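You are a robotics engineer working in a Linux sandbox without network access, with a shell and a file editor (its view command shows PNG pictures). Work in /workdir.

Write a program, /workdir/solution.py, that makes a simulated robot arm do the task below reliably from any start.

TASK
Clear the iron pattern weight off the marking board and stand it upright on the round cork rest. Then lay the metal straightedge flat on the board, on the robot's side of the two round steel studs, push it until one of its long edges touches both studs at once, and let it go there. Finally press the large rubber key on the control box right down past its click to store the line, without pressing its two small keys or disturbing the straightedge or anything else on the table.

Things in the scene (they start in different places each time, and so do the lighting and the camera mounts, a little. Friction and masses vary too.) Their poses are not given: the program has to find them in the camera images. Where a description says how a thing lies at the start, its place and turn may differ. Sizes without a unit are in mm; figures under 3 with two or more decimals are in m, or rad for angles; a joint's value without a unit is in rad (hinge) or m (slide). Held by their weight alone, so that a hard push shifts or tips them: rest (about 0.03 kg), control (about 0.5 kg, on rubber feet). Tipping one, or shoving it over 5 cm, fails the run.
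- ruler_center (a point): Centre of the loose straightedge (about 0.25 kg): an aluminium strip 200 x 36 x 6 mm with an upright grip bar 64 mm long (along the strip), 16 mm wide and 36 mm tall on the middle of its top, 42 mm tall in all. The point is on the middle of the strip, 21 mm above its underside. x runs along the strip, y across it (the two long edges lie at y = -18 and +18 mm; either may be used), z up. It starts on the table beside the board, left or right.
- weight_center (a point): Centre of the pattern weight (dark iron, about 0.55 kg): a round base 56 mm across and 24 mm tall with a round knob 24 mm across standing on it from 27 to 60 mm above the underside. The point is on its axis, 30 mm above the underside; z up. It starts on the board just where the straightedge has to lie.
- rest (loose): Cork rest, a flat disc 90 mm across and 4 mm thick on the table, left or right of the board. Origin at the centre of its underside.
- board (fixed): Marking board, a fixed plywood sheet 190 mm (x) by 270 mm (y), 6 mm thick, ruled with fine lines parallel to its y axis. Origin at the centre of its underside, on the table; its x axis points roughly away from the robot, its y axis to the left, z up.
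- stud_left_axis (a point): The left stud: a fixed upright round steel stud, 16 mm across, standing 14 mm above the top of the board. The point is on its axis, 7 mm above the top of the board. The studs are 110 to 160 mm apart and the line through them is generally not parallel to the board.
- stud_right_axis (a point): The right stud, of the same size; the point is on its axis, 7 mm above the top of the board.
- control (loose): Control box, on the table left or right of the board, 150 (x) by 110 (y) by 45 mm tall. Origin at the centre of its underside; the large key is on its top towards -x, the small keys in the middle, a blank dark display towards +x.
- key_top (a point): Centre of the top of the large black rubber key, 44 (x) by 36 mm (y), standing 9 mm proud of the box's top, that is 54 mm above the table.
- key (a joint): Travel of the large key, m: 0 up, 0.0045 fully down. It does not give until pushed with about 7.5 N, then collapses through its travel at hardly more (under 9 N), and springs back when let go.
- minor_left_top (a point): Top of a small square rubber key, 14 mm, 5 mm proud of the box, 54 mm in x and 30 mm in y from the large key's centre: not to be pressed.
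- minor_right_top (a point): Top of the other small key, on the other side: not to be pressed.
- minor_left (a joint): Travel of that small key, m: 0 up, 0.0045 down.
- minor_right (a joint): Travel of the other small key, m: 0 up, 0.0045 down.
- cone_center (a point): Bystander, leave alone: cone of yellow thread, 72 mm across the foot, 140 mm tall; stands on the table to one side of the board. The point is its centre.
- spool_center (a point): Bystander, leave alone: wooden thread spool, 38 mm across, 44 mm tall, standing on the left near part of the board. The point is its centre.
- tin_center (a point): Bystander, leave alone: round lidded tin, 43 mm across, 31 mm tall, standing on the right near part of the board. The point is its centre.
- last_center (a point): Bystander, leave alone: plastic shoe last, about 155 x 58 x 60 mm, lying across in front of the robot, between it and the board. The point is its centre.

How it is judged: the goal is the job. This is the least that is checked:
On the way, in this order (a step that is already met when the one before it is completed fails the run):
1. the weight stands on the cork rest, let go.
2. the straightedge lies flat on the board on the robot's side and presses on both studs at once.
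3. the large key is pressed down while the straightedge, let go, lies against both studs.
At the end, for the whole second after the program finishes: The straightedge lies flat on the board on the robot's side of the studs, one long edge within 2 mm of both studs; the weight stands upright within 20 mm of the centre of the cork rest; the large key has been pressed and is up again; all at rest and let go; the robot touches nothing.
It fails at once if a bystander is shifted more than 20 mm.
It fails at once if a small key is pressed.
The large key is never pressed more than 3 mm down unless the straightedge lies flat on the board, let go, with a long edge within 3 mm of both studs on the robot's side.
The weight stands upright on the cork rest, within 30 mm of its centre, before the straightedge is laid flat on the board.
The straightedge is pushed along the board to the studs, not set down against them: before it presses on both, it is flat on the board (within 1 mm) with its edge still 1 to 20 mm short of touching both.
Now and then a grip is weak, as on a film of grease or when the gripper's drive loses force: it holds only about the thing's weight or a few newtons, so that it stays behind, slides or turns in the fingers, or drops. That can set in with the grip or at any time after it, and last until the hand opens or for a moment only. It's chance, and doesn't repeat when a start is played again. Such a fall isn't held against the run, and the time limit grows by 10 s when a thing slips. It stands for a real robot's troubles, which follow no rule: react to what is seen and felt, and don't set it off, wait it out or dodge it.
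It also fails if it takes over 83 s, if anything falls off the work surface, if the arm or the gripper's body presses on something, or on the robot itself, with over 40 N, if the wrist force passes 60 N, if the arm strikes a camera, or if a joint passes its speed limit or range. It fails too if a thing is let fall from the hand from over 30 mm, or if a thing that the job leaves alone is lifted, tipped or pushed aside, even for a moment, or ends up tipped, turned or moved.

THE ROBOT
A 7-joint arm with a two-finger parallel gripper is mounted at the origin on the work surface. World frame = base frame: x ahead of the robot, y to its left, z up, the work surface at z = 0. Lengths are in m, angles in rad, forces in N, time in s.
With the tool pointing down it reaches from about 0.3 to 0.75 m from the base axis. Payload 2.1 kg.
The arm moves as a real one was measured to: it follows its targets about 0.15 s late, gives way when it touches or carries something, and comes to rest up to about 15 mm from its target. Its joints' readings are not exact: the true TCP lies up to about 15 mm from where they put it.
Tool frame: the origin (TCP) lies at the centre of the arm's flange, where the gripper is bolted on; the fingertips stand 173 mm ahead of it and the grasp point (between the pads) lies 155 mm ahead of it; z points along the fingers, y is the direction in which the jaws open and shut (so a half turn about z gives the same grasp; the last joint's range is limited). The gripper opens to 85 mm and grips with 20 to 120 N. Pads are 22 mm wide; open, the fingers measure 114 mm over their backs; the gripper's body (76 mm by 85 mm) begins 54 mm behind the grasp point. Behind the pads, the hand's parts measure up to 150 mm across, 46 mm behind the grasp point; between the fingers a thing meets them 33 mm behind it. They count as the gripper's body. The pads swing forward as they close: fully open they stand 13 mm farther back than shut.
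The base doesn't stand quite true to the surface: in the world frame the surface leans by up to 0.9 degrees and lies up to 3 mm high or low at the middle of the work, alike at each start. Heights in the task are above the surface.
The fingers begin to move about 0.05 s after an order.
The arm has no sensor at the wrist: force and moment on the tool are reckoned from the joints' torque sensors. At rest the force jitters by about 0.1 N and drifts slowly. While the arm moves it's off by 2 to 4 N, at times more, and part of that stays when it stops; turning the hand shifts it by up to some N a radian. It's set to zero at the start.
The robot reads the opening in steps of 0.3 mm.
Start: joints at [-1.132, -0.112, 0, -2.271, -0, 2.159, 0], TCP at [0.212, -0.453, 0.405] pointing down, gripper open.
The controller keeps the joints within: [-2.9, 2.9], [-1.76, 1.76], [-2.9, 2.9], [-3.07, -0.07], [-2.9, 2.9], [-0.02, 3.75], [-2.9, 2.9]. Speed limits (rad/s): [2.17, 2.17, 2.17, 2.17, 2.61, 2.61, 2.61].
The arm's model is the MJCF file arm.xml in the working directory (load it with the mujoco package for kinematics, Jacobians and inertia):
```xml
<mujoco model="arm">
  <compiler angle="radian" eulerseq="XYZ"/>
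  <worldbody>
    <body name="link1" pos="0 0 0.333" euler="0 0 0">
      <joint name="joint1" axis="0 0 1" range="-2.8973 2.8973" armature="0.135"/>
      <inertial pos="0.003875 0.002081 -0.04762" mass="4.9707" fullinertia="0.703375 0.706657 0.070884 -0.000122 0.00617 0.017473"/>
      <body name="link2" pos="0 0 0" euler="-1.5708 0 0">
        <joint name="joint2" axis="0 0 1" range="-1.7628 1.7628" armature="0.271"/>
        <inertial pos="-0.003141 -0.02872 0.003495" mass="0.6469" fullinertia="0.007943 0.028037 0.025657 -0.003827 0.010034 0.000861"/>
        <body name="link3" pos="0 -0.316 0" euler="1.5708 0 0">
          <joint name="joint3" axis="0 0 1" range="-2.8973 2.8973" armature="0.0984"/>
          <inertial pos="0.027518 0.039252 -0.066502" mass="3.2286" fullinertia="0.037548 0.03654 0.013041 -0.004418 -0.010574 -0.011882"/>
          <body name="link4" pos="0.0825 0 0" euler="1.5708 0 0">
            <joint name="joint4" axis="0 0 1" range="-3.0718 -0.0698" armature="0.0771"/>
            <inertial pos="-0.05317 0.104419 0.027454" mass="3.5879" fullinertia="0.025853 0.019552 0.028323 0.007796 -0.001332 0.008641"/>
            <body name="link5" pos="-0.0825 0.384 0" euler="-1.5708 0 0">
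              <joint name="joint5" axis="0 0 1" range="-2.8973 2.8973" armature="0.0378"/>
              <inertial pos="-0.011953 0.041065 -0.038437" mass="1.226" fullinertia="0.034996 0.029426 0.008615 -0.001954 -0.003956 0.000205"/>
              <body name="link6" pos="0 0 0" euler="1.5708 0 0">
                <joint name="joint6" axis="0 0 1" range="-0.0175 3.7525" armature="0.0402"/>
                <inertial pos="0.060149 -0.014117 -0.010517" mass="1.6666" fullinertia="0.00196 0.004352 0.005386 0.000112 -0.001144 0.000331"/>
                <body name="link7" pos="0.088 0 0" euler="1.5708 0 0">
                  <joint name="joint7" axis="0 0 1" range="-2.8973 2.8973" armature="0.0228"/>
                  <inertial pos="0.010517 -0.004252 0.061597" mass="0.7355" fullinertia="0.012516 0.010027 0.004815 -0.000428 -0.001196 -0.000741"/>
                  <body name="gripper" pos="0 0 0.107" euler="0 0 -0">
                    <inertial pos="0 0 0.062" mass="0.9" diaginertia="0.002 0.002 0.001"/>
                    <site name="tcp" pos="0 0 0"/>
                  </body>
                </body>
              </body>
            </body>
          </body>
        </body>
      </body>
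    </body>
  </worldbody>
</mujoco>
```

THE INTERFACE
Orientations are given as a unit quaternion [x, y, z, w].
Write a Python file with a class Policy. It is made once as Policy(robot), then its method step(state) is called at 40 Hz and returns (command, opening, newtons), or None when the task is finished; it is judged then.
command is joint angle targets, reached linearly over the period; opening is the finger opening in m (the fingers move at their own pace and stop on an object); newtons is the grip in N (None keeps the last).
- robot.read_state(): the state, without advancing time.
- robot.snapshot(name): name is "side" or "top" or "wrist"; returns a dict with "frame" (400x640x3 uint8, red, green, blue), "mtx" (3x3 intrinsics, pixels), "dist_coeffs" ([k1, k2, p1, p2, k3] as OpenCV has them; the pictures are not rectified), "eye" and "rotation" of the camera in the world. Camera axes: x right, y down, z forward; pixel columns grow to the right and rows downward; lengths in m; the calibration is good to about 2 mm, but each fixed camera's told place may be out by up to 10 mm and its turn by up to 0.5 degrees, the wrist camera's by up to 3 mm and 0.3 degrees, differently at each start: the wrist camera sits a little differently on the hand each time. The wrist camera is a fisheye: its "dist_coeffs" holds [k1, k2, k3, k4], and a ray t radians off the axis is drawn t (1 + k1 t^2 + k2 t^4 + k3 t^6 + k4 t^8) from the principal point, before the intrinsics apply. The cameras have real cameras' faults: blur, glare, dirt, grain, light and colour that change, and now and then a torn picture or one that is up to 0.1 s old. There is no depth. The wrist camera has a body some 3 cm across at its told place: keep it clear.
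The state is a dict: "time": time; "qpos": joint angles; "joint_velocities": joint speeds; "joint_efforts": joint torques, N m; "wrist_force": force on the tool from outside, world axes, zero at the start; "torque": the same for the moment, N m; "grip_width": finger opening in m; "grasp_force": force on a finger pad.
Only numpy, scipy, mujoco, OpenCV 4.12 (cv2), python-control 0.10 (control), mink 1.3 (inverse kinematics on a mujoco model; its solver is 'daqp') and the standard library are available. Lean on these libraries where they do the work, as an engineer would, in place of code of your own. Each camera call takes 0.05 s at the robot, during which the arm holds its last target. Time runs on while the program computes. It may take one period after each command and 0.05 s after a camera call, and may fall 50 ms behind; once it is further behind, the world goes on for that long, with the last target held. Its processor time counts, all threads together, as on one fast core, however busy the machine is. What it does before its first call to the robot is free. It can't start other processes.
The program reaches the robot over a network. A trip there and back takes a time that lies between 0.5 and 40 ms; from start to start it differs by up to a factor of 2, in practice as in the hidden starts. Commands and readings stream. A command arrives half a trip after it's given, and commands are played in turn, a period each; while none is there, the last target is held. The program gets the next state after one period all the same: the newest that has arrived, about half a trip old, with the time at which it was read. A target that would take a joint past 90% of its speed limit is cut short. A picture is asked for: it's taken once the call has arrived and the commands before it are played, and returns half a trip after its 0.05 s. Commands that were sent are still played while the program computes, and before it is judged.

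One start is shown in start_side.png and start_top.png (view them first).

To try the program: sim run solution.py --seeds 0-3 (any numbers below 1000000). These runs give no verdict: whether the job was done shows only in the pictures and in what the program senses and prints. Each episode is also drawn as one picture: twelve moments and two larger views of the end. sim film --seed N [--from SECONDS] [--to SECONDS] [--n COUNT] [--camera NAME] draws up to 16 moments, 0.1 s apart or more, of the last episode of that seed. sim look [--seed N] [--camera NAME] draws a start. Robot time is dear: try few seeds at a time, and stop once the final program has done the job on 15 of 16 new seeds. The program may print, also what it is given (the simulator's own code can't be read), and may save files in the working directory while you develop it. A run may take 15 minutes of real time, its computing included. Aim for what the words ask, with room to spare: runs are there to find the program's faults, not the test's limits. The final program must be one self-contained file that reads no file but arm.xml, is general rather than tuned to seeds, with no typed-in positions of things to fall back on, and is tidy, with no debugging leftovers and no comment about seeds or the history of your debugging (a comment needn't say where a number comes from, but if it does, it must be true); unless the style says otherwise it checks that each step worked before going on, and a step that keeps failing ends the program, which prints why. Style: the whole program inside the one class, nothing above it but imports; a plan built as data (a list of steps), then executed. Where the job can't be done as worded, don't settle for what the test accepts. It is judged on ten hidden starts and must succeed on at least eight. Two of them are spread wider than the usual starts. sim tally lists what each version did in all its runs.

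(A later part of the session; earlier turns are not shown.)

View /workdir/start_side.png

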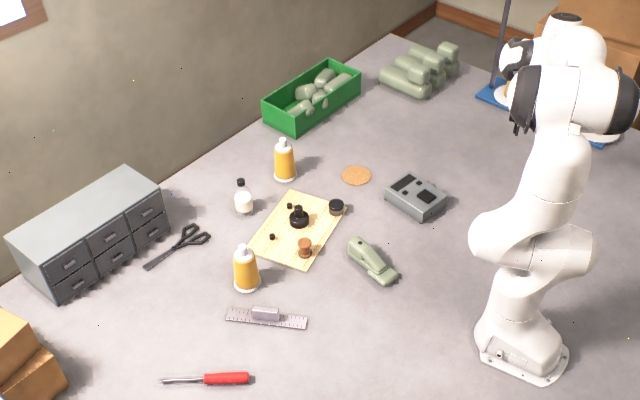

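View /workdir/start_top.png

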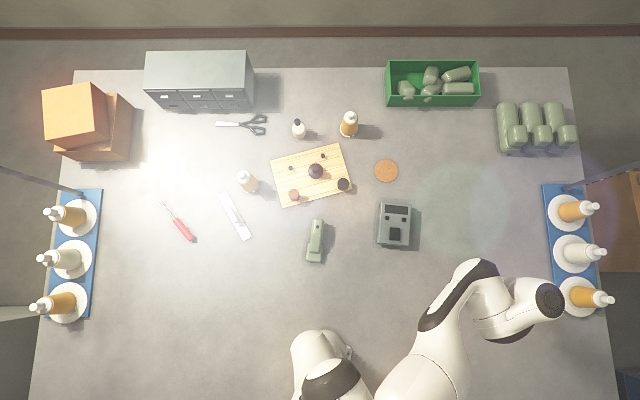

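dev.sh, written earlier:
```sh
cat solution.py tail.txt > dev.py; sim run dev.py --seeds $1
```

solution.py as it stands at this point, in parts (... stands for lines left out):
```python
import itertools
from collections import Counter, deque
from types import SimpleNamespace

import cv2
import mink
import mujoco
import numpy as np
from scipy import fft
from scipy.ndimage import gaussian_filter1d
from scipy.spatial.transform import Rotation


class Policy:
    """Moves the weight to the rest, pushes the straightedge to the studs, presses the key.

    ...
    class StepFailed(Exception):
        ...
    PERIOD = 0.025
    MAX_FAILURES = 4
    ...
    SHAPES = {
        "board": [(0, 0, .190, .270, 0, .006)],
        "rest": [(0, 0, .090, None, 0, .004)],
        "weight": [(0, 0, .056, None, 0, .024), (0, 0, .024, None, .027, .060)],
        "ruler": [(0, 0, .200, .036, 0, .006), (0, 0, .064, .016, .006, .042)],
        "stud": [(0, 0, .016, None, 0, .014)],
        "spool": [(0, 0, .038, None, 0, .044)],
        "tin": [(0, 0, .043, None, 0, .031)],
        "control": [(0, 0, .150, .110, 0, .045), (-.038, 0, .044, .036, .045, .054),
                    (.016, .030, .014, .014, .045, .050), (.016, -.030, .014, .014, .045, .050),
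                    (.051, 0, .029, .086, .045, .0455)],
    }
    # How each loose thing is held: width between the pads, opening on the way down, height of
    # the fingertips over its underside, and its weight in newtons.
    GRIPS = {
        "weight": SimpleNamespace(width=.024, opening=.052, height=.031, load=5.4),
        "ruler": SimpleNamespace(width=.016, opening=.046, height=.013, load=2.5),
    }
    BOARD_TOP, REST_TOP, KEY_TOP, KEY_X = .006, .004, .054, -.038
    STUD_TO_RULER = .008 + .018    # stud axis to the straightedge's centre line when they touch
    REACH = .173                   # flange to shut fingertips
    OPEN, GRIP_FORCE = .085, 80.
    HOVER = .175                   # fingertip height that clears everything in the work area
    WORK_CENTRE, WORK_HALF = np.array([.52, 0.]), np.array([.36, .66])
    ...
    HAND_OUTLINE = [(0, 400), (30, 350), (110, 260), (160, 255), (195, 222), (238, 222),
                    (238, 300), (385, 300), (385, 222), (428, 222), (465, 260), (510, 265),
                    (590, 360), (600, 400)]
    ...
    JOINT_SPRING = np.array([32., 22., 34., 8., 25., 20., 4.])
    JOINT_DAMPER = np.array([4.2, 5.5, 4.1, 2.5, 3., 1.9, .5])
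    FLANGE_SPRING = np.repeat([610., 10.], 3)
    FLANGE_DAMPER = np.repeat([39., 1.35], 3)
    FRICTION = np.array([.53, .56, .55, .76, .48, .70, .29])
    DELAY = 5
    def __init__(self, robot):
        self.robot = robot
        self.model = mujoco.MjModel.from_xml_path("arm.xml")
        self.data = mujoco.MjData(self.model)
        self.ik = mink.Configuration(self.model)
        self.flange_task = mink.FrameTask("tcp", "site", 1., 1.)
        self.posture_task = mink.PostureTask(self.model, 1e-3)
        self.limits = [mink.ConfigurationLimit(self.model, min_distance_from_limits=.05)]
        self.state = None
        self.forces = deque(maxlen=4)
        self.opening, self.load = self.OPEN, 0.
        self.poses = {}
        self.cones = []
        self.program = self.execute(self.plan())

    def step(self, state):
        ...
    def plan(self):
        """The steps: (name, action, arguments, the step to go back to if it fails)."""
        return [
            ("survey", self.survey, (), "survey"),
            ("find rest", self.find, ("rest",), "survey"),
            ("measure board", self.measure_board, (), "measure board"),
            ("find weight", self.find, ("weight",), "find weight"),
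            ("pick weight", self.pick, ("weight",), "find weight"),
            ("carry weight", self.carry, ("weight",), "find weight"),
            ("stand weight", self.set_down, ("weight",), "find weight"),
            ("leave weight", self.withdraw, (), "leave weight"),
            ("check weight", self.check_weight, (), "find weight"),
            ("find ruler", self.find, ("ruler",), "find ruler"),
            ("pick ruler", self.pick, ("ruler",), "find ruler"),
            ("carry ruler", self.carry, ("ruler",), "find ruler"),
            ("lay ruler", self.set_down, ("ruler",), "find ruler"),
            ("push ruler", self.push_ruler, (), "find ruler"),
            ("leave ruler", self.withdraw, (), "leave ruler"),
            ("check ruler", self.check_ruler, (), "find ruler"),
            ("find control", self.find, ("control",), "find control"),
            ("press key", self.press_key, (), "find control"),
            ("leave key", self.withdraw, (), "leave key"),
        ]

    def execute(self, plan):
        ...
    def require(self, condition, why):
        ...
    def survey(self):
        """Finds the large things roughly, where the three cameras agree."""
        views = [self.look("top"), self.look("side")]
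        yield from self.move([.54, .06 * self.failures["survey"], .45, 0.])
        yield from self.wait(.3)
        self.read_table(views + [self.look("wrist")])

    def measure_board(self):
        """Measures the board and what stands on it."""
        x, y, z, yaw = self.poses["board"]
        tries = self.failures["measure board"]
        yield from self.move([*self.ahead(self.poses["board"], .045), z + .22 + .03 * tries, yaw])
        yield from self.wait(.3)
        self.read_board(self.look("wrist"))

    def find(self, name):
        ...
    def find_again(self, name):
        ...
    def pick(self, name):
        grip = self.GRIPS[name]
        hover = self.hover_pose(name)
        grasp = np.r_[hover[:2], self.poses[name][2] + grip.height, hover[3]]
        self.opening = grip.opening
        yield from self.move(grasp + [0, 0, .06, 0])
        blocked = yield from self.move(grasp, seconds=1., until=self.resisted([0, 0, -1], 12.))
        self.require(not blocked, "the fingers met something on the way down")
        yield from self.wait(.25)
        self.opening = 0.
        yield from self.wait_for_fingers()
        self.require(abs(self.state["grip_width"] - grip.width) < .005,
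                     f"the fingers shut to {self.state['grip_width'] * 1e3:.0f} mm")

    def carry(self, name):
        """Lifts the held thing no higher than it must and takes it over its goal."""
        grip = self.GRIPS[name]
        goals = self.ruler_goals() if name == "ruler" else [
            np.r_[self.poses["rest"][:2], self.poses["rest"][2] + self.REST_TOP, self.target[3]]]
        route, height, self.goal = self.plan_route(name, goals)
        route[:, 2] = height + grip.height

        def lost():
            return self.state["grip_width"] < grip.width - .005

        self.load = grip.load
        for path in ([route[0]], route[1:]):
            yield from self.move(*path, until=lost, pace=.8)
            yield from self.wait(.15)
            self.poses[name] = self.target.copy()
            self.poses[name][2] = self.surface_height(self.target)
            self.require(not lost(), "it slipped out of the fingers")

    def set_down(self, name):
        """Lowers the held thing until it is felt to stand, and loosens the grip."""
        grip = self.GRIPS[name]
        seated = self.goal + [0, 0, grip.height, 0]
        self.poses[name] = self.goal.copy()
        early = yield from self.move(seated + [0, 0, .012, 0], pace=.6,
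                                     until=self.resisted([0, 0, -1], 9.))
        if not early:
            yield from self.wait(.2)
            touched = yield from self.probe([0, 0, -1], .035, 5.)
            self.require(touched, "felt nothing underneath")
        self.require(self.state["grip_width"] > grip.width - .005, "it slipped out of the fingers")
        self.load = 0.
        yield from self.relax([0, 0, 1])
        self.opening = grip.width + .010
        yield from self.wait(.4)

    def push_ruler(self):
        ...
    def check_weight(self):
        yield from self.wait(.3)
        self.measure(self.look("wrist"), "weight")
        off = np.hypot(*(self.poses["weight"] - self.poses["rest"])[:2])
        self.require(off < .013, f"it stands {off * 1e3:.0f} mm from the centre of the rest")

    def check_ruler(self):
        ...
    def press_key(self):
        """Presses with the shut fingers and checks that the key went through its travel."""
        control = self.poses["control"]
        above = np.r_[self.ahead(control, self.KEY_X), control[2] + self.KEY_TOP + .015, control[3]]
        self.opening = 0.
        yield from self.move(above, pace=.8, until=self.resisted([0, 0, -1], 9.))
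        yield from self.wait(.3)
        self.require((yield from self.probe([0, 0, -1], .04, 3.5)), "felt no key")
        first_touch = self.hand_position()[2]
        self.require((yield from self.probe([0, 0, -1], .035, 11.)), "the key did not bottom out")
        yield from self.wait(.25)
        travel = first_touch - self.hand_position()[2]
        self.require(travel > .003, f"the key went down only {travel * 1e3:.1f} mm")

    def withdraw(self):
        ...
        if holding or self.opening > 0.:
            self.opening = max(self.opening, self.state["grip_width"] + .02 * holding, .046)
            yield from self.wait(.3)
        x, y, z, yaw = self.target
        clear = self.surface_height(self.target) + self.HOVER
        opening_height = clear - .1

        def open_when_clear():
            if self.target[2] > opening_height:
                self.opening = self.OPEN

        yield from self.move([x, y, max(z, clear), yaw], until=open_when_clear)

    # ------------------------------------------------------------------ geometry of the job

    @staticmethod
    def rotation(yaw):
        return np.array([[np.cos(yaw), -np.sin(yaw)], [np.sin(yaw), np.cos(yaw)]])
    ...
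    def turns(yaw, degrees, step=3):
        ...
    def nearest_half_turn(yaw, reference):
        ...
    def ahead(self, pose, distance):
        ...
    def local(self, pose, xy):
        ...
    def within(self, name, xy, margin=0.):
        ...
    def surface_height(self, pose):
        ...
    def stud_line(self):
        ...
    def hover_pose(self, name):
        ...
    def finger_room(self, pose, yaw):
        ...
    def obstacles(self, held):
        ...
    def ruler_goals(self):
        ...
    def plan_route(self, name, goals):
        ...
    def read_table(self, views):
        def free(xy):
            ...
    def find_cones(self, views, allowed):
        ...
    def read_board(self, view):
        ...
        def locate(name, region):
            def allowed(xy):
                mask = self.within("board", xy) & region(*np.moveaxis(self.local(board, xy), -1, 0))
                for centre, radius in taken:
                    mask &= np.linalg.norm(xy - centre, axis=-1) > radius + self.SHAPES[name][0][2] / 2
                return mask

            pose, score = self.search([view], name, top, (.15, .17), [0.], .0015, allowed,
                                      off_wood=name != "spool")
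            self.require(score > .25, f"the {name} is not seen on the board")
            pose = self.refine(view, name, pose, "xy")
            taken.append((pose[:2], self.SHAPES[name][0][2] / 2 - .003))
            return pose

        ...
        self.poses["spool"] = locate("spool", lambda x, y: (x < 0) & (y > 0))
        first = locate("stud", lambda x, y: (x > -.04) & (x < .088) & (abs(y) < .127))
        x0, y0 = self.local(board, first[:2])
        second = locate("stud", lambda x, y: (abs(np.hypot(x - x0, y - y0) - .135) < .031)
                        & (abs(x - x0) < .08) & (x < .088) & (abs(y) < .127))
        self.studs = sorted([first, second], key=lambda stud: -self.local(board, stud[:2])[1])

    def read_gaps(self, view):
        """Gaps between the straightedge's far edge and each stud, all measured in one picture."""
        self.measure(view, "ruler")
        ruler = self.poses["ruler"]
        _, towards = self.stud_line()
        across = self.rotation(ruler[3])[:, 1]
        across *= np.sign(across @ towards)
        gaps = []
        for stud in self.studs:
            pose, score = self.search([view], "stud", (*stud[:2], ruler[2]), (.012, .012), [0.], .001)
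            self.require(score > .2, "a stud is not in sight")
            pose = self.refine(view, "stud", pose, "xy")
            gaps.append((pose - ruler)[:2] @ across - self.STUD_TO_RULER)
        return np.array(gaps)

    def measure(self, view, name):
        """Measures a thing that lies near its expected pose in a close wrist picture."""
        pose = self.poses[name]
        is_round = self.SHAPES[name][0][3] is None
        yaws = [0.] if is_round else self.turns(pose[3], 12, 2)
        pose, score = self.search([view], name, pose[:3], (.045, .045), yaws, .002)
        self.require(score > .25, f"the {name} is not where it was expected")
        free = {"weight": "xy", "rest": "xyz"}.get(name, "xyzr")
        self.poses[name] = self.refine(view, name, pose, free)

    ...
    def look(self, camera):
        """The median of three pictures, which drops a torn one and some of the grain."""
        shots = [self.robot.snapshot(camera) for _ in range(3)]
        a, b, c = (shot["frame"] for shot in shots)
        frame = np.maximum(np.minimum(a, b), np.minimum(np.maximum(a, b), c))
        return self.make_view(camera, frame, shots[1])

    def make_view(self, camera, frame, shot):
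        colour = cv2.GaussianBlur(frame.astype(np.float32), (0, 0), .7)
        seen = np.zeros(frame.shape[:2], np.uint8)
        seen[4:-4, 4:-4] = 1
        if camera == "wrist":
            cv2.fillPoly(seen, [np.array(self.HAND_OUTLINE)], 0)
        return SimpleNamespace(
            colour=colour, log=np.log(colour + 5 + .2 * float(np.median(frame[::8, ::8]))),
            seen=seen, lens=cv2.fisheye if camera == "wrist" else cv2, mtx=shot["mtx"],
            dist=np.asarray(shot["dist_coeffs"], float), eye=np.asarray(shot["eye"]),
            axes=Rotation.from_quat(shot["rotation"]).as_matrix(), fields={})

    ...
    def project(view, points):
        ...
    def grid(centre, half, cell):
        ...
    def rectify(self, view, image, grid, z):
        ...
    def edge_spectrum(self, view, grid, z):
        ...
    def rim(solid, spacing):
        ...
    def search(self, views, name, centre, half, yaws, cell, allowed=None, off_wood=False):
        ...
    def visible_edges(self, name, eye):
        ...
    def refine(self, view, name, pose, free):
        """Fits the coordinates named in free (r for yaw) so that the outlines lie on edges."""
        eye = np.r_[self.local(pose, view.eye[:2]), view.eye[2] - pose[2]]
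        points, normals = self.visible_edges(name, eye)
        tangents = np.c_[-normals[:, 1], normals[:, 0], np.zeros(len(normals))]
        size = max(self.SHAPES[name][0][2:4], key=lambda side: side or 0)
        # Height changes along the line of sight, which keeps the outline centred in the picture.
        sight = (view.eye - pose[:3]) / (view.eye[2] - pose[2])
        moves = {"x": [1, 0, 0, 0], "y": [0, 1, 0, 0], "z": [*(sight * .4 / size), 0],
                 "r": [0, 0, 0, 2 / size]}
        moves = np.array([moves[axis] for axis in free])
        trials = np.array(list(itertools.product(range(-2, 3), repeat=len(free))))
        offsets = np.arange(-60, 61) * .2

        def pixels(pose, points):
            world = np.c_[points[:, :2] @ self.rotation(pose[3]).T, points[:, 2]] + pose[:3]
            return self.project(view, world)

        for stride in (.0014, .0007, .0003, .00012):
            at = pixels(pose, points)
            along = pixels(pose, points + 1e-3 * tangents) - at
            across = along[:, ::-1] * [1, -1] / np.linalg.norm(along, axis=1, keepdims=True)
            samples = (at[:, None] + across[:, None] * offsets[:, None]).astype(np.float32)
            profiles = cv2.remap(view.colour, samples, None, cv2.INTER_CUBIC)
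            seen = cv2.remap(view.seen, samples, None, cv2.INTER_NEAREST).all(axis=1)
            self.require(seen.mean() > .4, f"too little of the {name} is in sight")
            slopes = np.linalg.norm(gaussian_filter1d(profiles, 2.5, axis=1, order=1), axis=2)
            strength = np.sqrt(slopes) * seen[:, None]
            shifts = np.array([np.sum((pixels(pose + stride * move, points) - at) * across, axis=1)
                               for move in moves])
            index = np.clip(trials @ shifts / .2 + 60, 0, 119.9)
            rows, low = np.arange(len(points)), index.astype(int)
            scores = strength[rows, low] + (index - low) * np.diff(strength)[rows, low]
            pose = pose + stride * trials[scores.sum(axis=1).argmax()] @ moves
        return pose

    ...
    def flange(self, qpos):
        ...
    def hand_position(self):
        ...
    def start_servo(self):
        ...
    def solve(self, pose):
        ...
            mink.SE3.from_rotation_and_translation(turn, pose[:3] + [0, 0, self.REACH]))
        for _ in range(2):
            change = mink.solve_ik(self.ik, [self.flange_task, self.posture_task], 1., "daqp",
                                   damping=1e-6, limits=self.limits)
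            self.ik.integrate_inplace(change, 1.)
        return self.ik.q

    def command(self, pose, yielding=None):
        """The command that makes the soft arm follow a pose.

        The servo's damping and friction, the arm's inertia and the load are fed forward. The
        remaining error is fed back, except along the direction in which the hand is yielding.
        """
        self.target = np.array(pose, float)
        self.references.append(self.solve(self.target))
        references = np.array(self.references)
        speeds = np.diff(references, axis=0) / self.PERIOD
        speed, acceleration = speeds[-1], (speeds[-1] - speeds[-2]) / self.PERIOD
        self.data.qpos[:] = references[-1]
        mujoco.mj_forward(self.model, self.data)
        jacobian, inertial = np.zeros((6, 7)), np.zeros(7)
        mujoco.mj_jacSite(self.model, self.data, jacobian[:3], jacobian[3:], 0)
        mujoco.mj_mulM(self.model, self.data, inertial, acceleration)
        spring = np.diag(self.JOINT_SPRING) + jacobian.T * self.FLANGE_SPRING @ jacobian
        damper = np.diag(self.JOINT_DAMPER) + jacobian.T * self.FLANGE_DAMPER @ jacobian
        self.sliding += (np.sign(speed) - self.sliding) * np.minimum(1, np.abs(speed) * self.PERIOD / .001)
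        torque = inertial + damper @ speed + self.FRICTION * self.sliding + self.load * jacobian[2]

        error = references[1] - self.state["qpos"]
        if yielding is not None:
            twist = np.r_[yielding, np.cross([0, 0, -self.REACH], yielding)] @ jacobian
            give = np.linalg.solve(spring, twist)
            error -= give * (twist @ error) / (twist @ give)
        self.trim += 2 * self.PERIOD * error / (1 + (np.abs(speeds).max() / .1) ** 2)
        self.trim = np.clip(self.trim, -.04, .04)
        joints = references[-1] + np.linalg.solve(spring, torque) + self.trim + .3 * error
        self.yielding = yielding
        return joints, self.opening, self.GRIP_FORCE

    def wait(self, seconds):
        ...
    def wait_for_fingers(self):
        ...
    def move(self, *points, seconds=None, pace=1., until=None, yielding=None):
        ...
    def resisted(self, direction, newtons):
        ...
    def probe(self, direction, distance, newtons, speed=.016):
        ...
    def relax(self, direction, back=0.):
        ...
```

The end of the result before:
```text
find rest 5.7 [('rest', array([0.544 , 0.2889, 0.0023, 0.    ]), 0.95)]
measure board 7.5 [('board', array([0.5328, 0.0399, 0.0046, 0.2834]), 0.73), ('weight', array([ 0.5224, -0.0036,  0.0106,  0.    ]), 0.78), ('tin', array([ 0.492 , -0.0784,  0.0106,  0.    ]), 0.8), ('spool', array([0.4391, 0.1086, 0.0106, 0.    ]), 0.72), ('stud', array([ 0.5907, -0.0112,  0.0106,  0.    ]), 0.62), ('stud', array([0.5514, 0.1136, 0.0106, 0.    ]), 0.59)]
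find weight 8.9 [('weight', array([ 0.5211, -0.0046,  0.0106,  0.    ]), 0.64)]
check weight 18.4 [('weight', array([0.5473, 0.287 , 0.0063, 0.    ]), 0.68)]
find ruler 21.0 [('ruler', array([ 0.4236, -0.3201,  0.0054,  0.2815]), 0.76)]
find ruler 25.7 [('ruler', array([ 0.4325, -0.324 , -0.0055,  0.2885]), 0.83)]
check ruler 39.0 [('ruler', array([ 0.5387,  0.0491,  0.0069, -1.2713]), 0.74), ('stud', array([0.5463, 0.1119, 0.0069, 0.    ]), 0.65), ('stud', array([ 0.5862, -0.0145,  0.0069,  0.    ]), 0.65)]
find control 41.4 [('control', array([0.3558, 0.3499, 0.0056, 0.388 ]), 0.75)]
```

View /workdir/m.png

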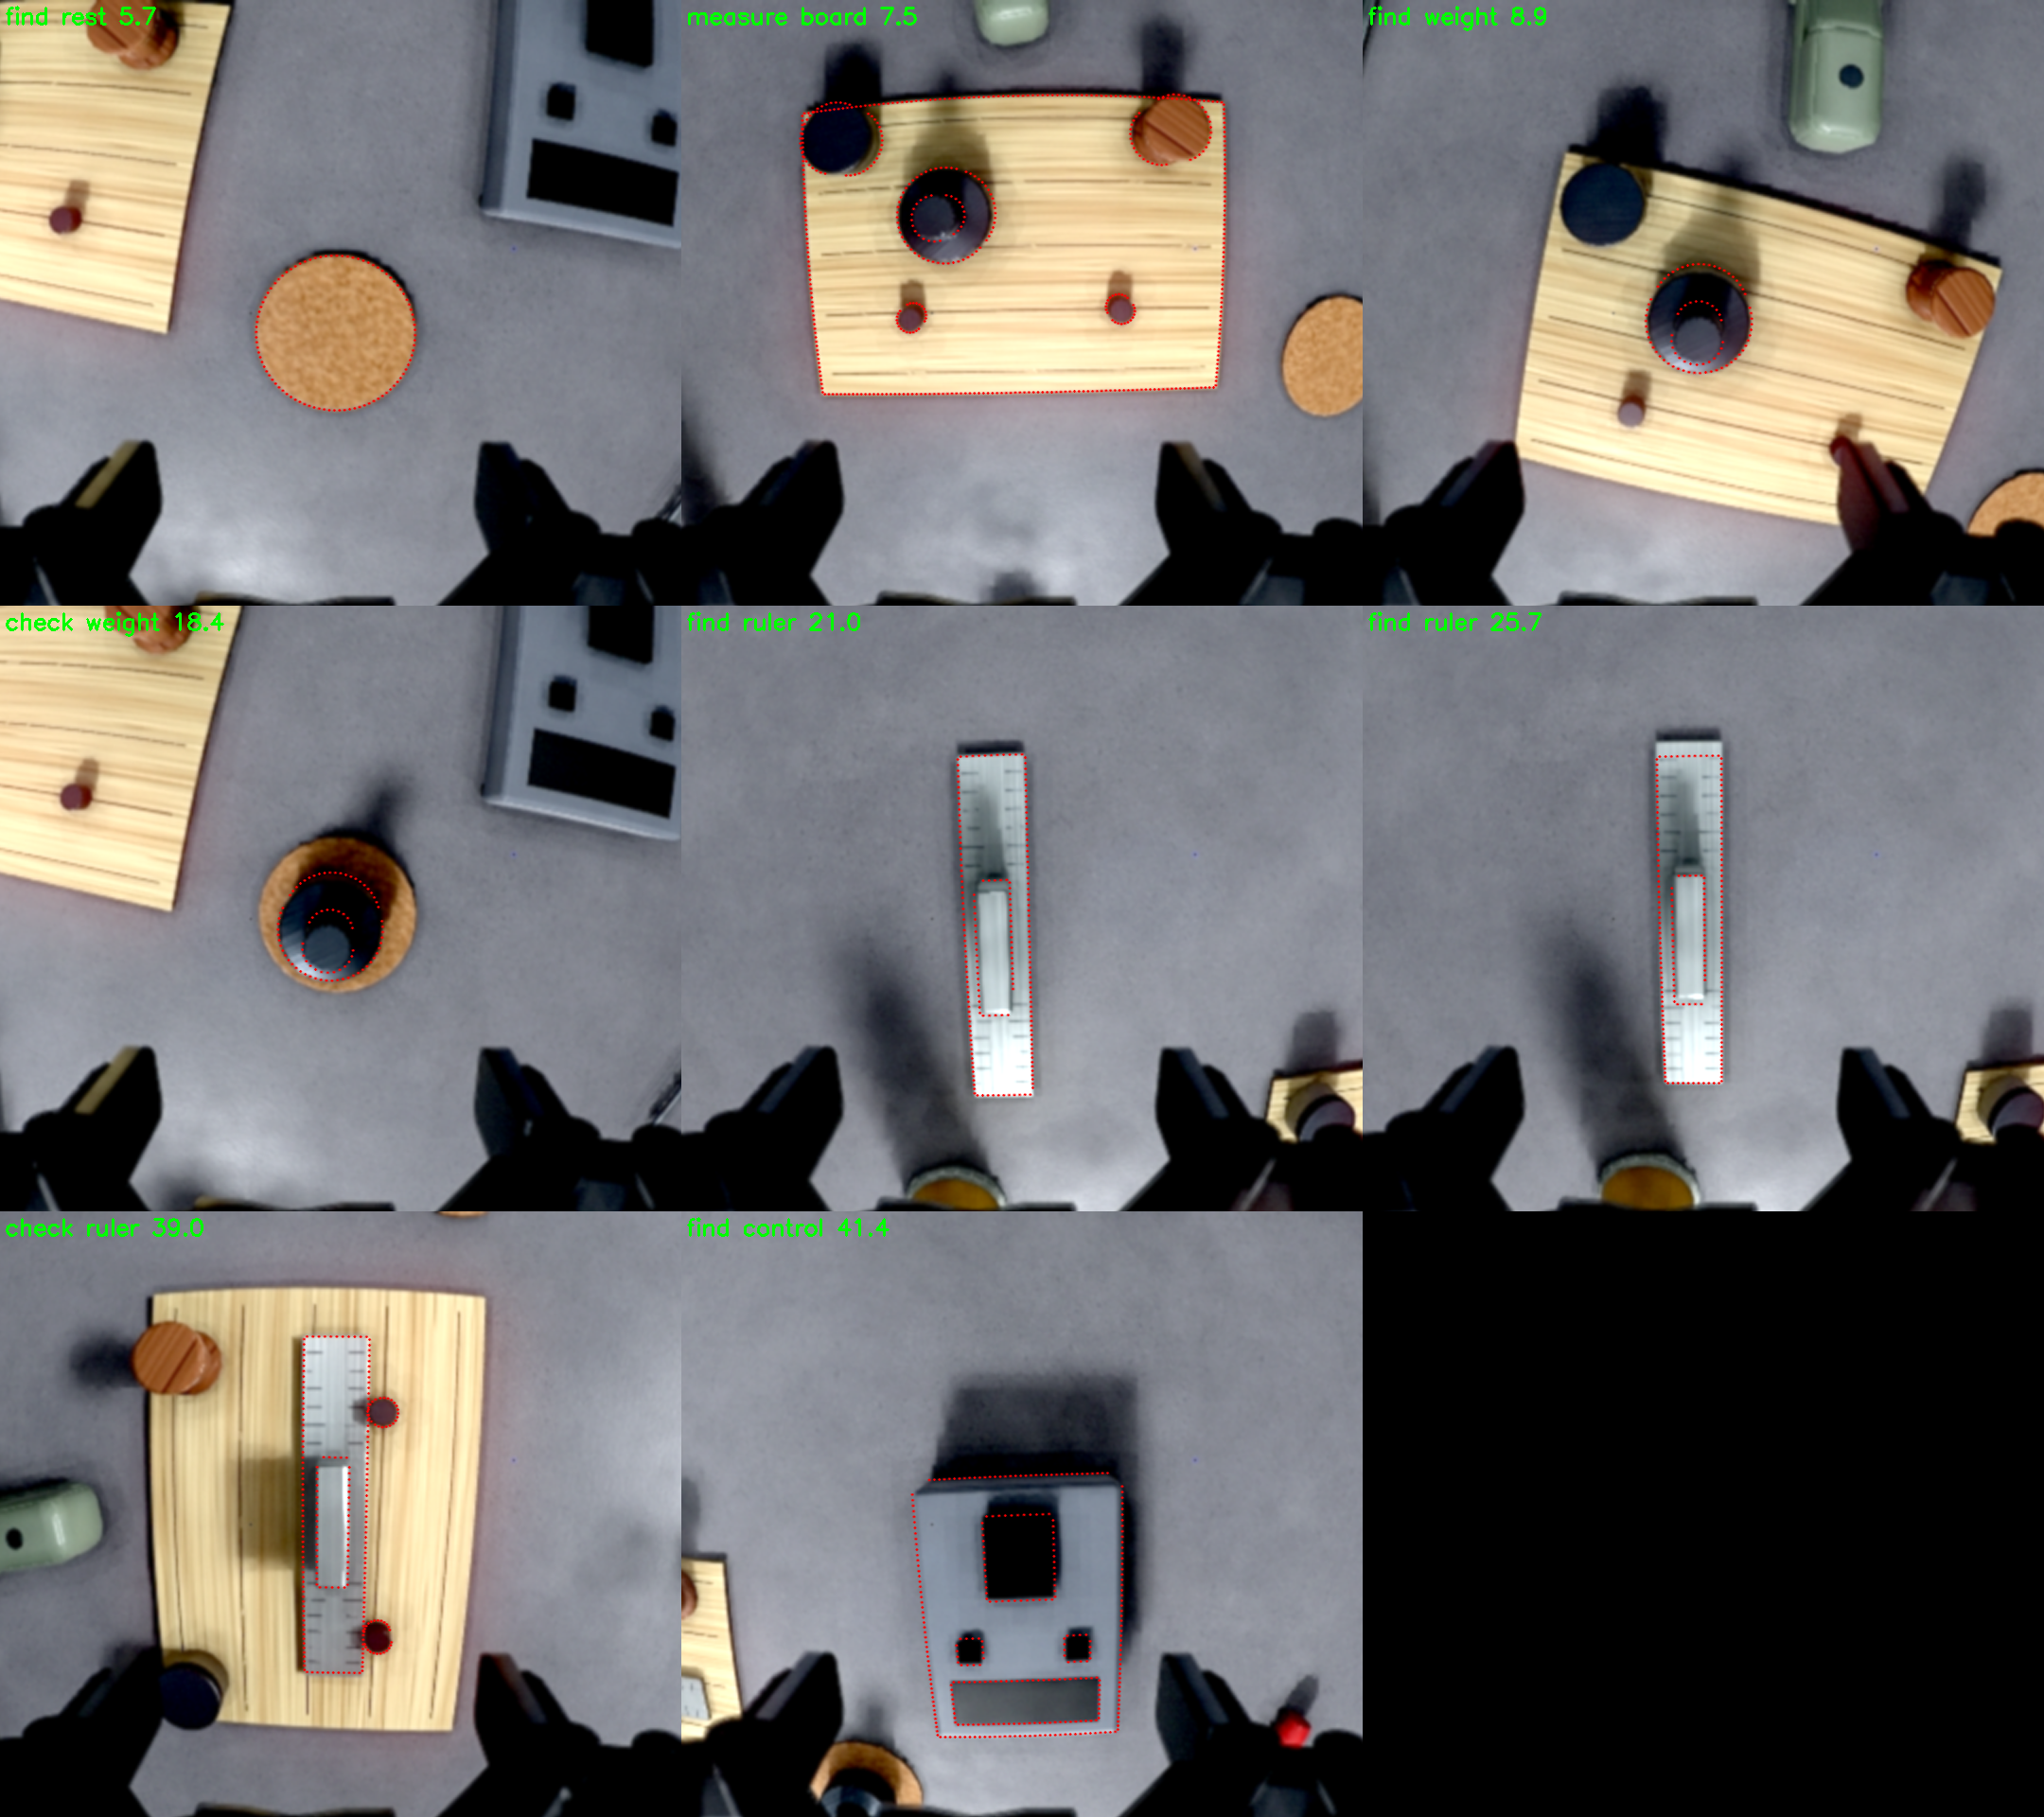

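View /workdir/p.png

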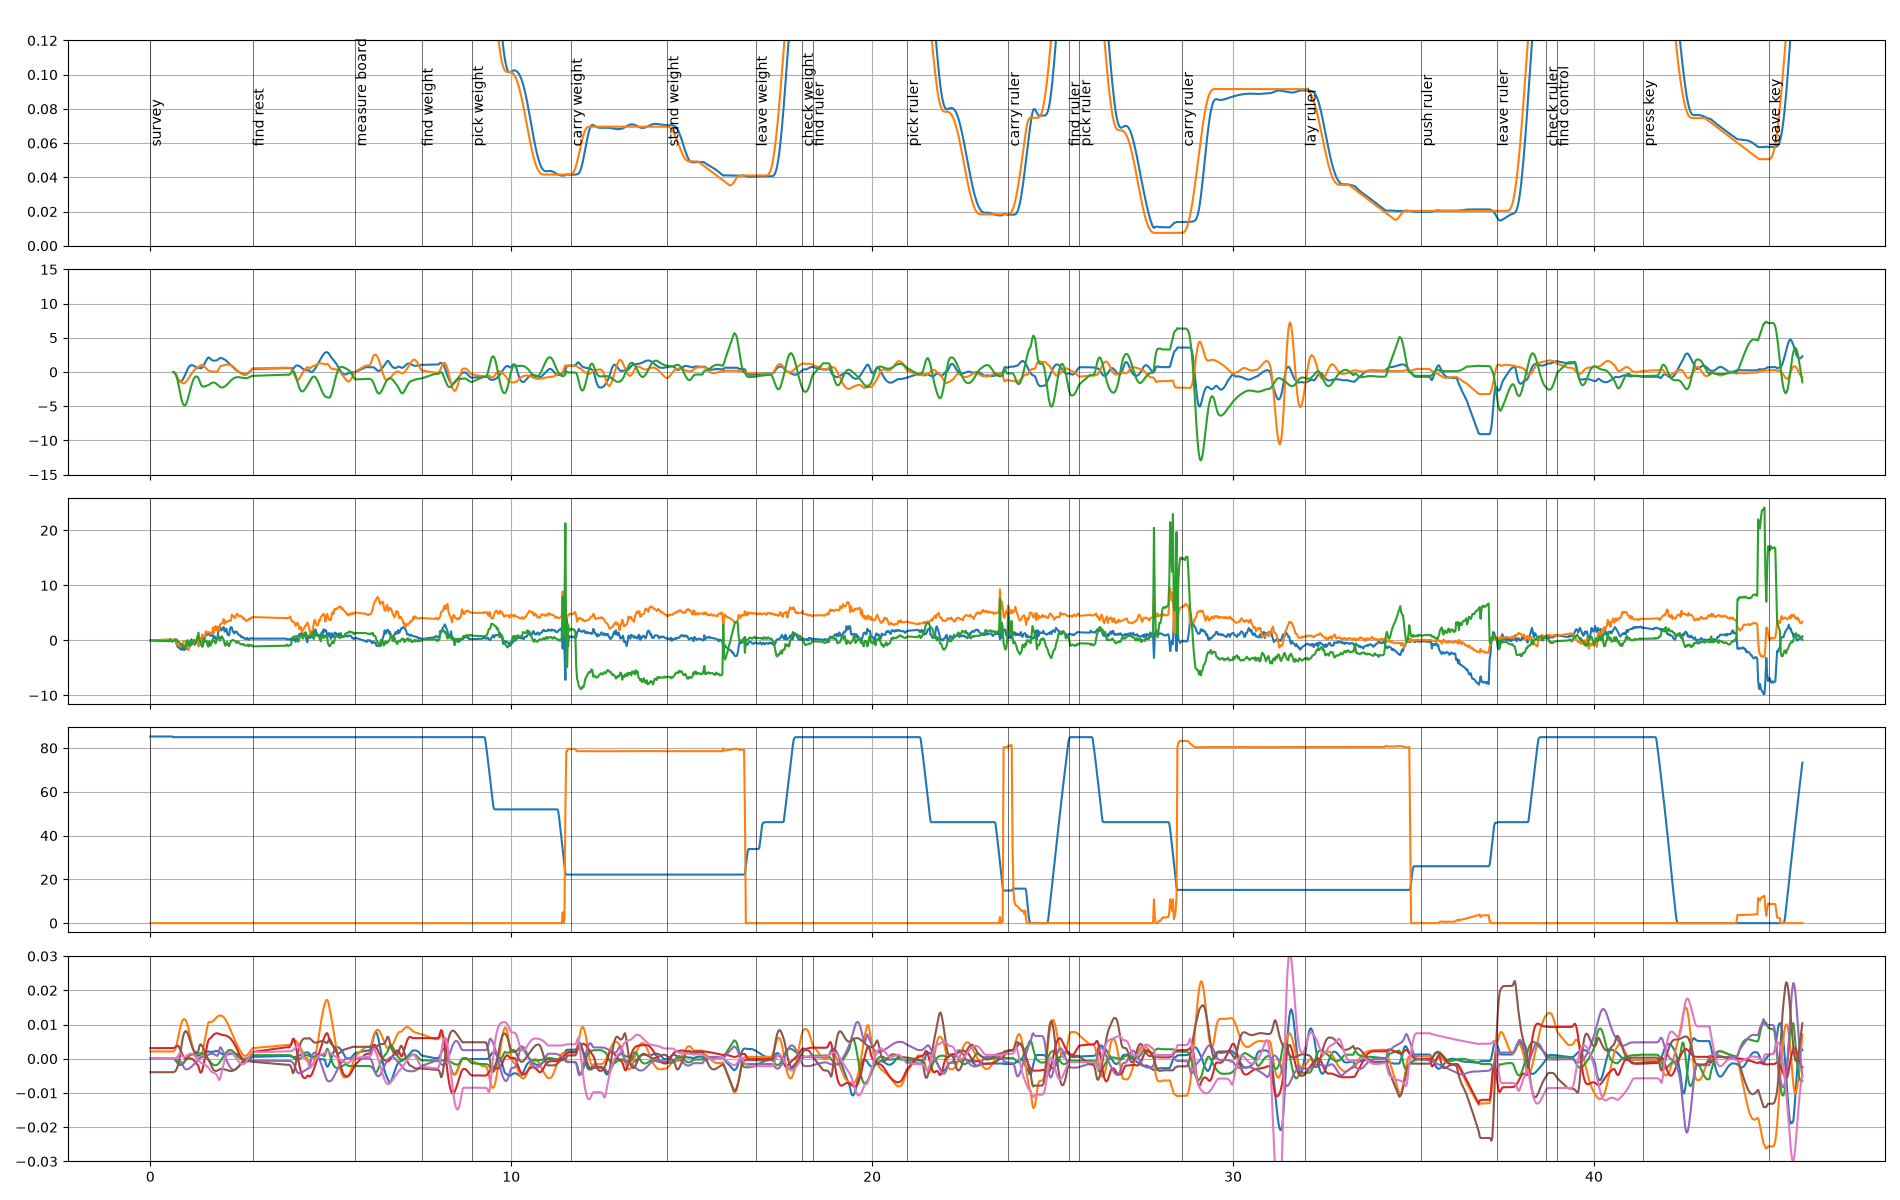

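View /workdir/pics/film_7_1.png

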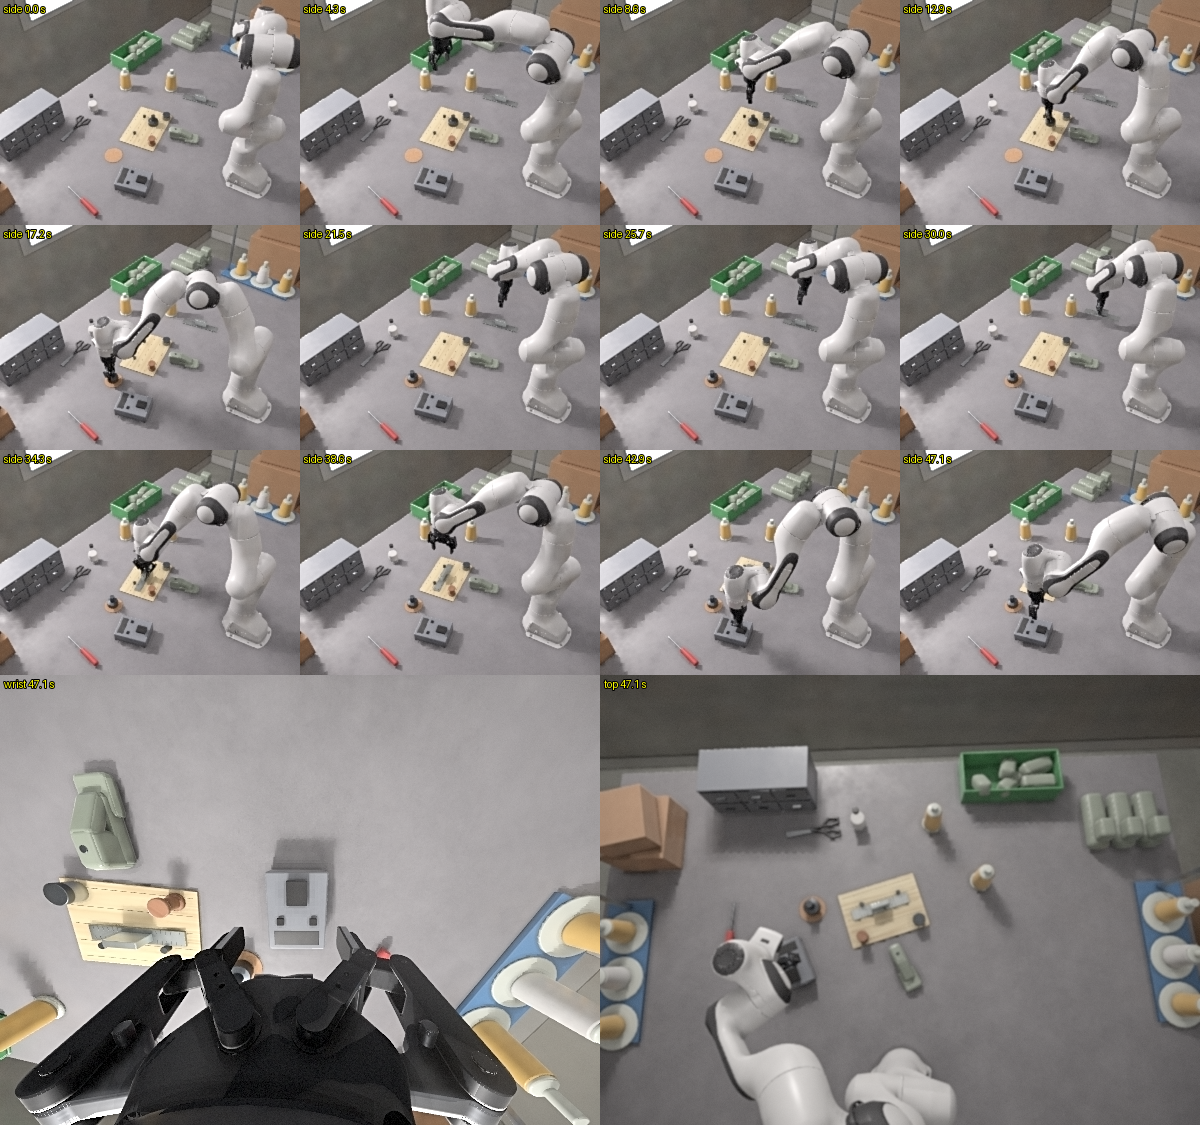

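```bash
cd /workdir; cat > ed.py <<'E'
def rep(*pairs):
    s=open('solution.py').read()
    for a,b in pairs:
        assert s.count(a)==1,(s.count(a),a)
        s=s.replace(a,b)
    open('solution.py','w').write(s)
def between(a,b,new):
    s=open('solution.py').read(); i=s.index(a); j=s.index(b,i) if b else len(s)
    open('solution.py','w').write(s[:i]+new+s[j:])
E
cat > e1.py <<'E'
from ed import *
rep(('opening=.052, height=.031','opening=.052, height=.033'),('opening=.046, height=.013','opening=.046, height=.016'),
('''            ("find rest", self.find, ("rest",), "survey"),
            ("measure board", self.measure_board, (), "measure board"),
''','''            ("find rest", self.find, ("rest",), "find rest"),
            ("centre camera", self.centre_camera, (), "survey"),
            ("measure board", self.measure_board, (), "measure board"),
'''),
('''            ("carry weight",''','''            ("lift weight", self.lift, ("weight",), "find weight"),
            ("carry weight",'''),
('''            ("carry ruler",''','''            ("lift ruler", self.lift, ("ruler",), "find ruler"),
            ("carry ruler",'''),
('''        self.cones = []
''','''        self.cones = []
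        self.camera_shift = np.zeros(2)
'''),
('''    def measure_board(self):''','''    def centre_camera(self):
        """Finds the wrist camera's sideways error by seeing the board with the hand at two turns."""
        x, y, z, yaw = self.poses["board"]
        side = 1 if self.target[3] > yaw else -1
        seen, turns = [], []
        for turn in (yaw + side * np.pi / 2, yaw):
            yield from self.move([*self.ahead(np.array([x, y, z, turn]), .03), z + .21, turn])
            yield from self.wait(.3)
            self.measure(self.look("wrist"), "board")
            seen.append(self.poses["board"][:2])
            turns.append(self.rotation(turn))
        error = np.linalg.solve(turns[0] - turns[1], seen[0] - seen[1])
        self.require(np.linalg.norm(error) < .01, "the two pictures of the board disagree")
        self.camera_shift -= error
        rest = self.poses["rest"]
        rest[:2] -= self.rotation(self.hover_pose("rest")[3]) @ error

    def measure_board(self):'''),
('''        x, y, z, yaw = self.poses["board"]
        tries = self.failures["measure board"]
        yield from self.move([*self.ahead(self.poses["board"], .045), z + .22 + .03 * tries, yaw])
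        yield from self.wait(.3)
''','''        board, tries = self.poses["board"], self.failures["measure board"]
        if tries:
            yield from self.move([*self.ahead(board, .02 * tries), board[2] + .25, board[3]])
            yield from self.wait(.3)
'''),
('''        return self.make_view(camera, frame, shots[1])
''','''        view = self.make_view(camera, frame, shots[1])
        if camera == "wrist":
            view.eye[:2] += self.rotation(self.target[3]) @ self.camera_shift
        return view
'''),
('eye=np.asarray(shot["eye"])','eye=np.array(shot["eye"])'),(', fields={})',')'),
('''        self.poses[name] = self.refine(view, name, pose, free)
''','''        # The straightedge's tick marks can pass for its ends, so its fit starts from three places.
        starts = [np.r_[self.ahead(pose, distance), pose[2:]]
                  for distance in ((-.009, 0, .009) if name == "ruler" else (0,))]
        fits = [self.refine(view, name, start, free) for start in starts]
        self.poses[name], _ = max(fits, key=lambda fit: fit[1])
'''),
('''            pose = self.refine(view, name, pose, "xy")''','''            pose, _ = self.refine(view, name, pose, "xy")'''),
('''            pose = self.refine(view, "stud", pose, "xy")''','''            pose, _ = self.refine(view, "stud", pose, "xy")'''),
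('''        """Fits the coordinates named in free (r for yaw) so that the outlines lie on edges."""''',
'''        """Fits the coordinates named in free (r for yaw) so that the outlines lie on edges.

        Returns the pose and the mean strength of those edges.
        """'''),
('for stride in (.0014, .0007,','for stride in (.0014, .0012, .0007,'),
('''            scores = strength[rows, low] + (index - low) * np.diff(strength)[rows, low]
            pose = pose + stride * trials[scores.sum(axis=1).argmax()] @ moves
        return pose
''','''            scores = np.sum(strength[rows, low] + (index - low) * np.diff(strength)[rows, low], axis=1)
            pose = pose + stride * trials[scores.argmax()] @ moves
        return pose, scores.max() / seen.sum()
'''),
('.035, 11.)','.035, 6.5)'),('off < .013','off < .015'),
('''        self.opening, self.load = self.OPEN, 0.
''','''        self.opening, self.load, self.touching = self.OPEN, 0., False
'''),
)
between('    def carry(self, name):','    def set_down','''    def lift(self, name):
        """Lifts the held thing no higher than its route needs, and checks that it came along."""
        grip = self.GRIPS[name]
        goals = self.ruler_goals() if name == "ruler" else [
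            np.r_[self.poses["rest"][:2], self.poses["rest"][2] + self.REST_TOP, self.target[3]]]
        self.route, height, self.goal = self.plan_route(name, goals)
        self.route[:, 2] = height + grip.height

        def failing():
            return self.lost(name) or self.state["grasp_force"] < self.GRIP_FORCE / 3

        self.load = grip.load
        stopped = yield from self.move(self.route[0], until=failing, pace=.7)
        yield from self.wait(.2)
        self.require(not (stopped or failing()), "the grip gave way")
        self.look("wrist")

    def carry(self, name):
        yield from self.move(*self.route[1:], until=lambda: self.lost(name))
        yield from self.wait(.15)
        self.poses[name] = self.target.copy()
        self.poses[name][2] = self.surface_height(self.target)
        self.require(not self.lost(name), "it slipped out of the fingers")

    def lost(self, name):
        return self.state["grip_width"] < self.GRIPS[name].width - .005

''')
rep(('self.require(self.state["grip_width"] > grip.width - .005, "it slipped out of the fingers")','self.require(not self.lost(name), "it slipped out of the fingers")'))
between('    def command(self','        self.target = np.array(pose','''    def command(self, pose):
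        """The command that makes the soft arm follow a pose.

        The servo's damping and friction, the arm's inertia and the load are fed forward. The
        remaining error is fed back, except while the hand is meant to be touching something.
        """
''')
between('        error = references[1]',None,'''        error = np.zeros(7) if self.touching else references[1] - self.state["qpos"]
        self.trim += 2 * self.PERIOD * error / (1 + (np.abs(speeds).max() / .1) ** 2)
        self.trim = np.clip(self.trim, -.04, .04)
        joints = references[-1] + np.linalg.solve(spring, torque) + self.trim + .3 * error
        return joints, self.opening, self.GRIP_FORCE

    def wait(self, seconds):
        for _ in range(round(seconds / self.PERIOD)):
            yield self.command(self.target)

    def wait_for_fingers(self):
        widths = deque(maxlen=6)
        for count in range(60):
            yield self.command(self.target)
            widths.append(self.state["grip_width"])
            if count > 12 and np.ptp(widths) < .0004:
                return

    def move(self, *points, pace=1., until=None):
        """Moves smoothly to a pose, or along a Bezier curve. Brakes and returns True on until()."""
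        curve = BPoly(np.array([self.target, *points], float)[:, None], [0, 1])

        def pose_at(phase):
            return curve(phase ** 3 * (10 - 15 * phase + 6 * phase ** 2))

        samples = pose_at(np.linspace(0, 1, 41))
        samples[:, 3] -= np.arctan2(samples[:, 1], samples[:, 0])    # the turn left to the wrist

        def peaks(order):
            rates = np.diff(samples, order, axis=0) * 40 ** order
            return np.array([np.linalg.norm(rates[:, :3], axis=1).max(), np.abs(rates[:, 3]).max()])

        seconds = max(.3, *peaks(1) / self.TOP_SPEED, *np.sqrt(peaks(2) / self.TOP_ACCELERATION)) / pace
        phase, rate, braking = 0., 1., False
        while phase < 1 and rate > .01:
            braking = braking or bool(until and until())
            rate -= .2 * braking
            phase = min(1., phase + rate * self.PERIOD / seconds)
            yield self.command(pose_at(phase))
        return braking

    def resisted(self, direction, newtons):
        """A test for the force against a direction having risen by so much from now."""
        start = np.mean(self.forces, axis=0)
        return lambda: (start - np.mean(self.forces, axis=0)) @ direction > newtons

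    def probe(self, direction, distance, newtons, speed=.016):
        """Creeps along a direction until it is resisted. Returns whether it was."""
        resisted = self.resisted(direction, newtons)
        self.touching = True
        for _ in range(round(distance / speed / self.PERIOD)):
            if resisted():
                return True
            yield self.command(self.target + np.r_[direction, 0] * speed * self.PERIOD)
        return False

    def relax(self, direction, back=0.):
        """Takes the target back along a direction to where the hand is, and by back beyond that."""
        lag = (self.hand_position() - self.target[:3]) @ direction
        yield from self.move(self.target + np.r_[direction, 0] * (lag - back))
''')
rep(('from scipy.ndimage','from scipy.interpolate import BPoly\nfrom scipy.ndimage'),
('''    DELAY = 5
''','''    DELAY = 5
    # Limits for the hand's travel and turn.
    TOP_SPEED, TOP_ACCELERATION = np.array([.6, 1.5]), np.array([1.2, 4.])
'''),
('seconds=1., until=self.resisted([0, 0, -1], 12.)','pace=.5, until=self.resisted([0, 0, -1], 9.)'),
('''        def open_when_clear():
            if self.target[2] > opening_height:
                self.opening = self.OPEN

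        yield from self.move([x, y, max(z, clear), yaw], until=open_when_clear)
''','''        def open_when_clear():
            if self.target[2] > opening_height:
                self.opening, self.touching = self.OPEN, False

        yield from self.move([x, y, max(z, clear), yaw], until=open_when_clear)
'''))
E
python e1.py
python - <<'E'
s=open('/workdir/tail.txt').read()
s=s.replace("(n,r.copy(),s.sc)); return r","(n,r[0].copy(),s.sc)); s.V[-1]['eye']=v.eye.copy(); return r")
s=s.replace("    def read_gaps","""    def measure(s,v,n):
        super().measure(v,n); F=s.V[-1]['fits']
        if n=='ruler': F[-3:]=[(n,s.poses[n].copy(),s.sc)]
    def look(s,c):
        v=super().look(c); s.V[-1]['shot']['eye']=v.eye.copy(); s.V[-1]['hand']=np.r_[s.hand_position(),s.target[3]]; return v
    def read_gaps""")
s=s.replace("print('log',os.getpid(),","print('log',os.getpid(),'cam',(s.camera_shift*1e3).round(1),'z',[round(s.poses[k][2]*1e3,1) for k in ('board','rest','ruler','control')],").replace("round(s.poses[k][2]*1e3,1)","round(float(s.poses[k][2])*1e3,1)")
open('/workdir/tail.txt','w').write(s)
E
sh dev.sh 2-5
```

```text
seed 2: ran (42.43 s, 0.88 s of it while the program computed)
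  peaks (forces smoothed over 0.04 s; joint_speed as a share of its limit): {'wrist_N': 16.25, 'joint_speed': 0.61}
  printed:
      18.2 probe stand weight True went 5.9 lag 6.4
      30.7 probe lay ruler True went 13.3 lag 5.5
      33.0 probe push ruler True went 15.7 lag 9.4
    gaps [-0.4  0.3]
      39.3 probe press key True went 12.3 lag 2.4
      40.0 probe press key True went 4.7 lag 9.3
    41.1 s: all steps done and checked
    log 11418 cam [-3.6 -0.4] z [4.4, 1.3, 9.4, 4.5]  board:0.86 control:0.76 rest:0.88 ruler:0.76 | min close score (0.57, 'stud')
seed 3: ran (45.76 s, 0.82 s of it while the program computed)
  peaks (forces smoothed over 0.04 s; joint_speed as a share of its limit): {'wrist_N': 14.44, 'joint_speed': 0.58}
  printed:
      19.9 probe stand weight True went 5.5 lag 7.3
      32.1 probe lay ruler True went 10.6 lag 7.3
      34.7 probe push ruler True went 16.1 lag 12.9
    gaps [0.8 0.6]
      42.6 probe press key True went 12.1 lag 2.4
      43.3 probe press key True went 4.8 lag 9.9
    44.4 s: all steps done and checked
    log 11420 cam [-1.5  1.4] z [7.3, 4.4, 1.0, 5.6]  board:0.75 control:0.70 rest:0.82 ruler:0.76 | min close score (0.63, 'stud')
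seed 4: ran (49.01 s, 0.77 s of it while the program computed)
  peaks (forces smoothed over 0.04 s; joint_speed as a share of its limit): {'wrist_N': 15.48, 'joint_speed': 0.57}
  printed:
    15.4 s: 'lift weight' failed: the grip gave way
      23.6 probe stand weight True went 7.6 lag 7.0
      37.2 probe lay ruler True went 10.6 lag 5.4
      39.6 probe push ruler True went 15.3 lag 9.8
    gaps [-0.  -0.5]
      45.9 probe press key True went 10.2 lag 2.1
      46.6 probe press key True went 4.7 lag 8.9
    47.7 s: all steps done and checked
    log 11422 cam [-1.1  0.4] z [3.3, 1.3, 7.7, 2.9]  board:0.80 control:0.62 rest:0.78 ruler:0.76 | min close score (0.52, 'stud')
seed 5: ran (43.88 s, 0.82 s of it while the program computed)
  peaks (forces smoothed over 0.04 s; joint_speed as a share of its limit): {'wrist_N': 18.98, 'joint_speed': 0.66}
  printed:
      18.3 probe stand weight True went 8.6 lag 9.2
      30.6 probe lay ruler True went 13.7 lag 4.3
      33.0 probe push ruler True went 14.5 lag 10.3
    gaps [-0.5 -0.1]
      40.8 probe press key True went 9.1 lag 1.9
      41.5 probe press key True went 4.6 lag 8.0
    42.5 s: all steps done and checked
    log 11423 cam [ 0.8 -0.1] z [4.4, 1.2, 9.4, 1.9]  board:0.67 control:0.66 rest:0.81 ruler:0.64 | min close score (0.53, 'stud')
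seed 2 drawn, picture: /workdir/pics/film_11_2.png
seed 3 drawn, picture: /workdir/pics/film_11_3.png
seed 4 drawn, picture: /workdir/pics/film_11_4.png
seed 5 drawn, picture: /workdir/pics/film_11_5.png
4 run
```

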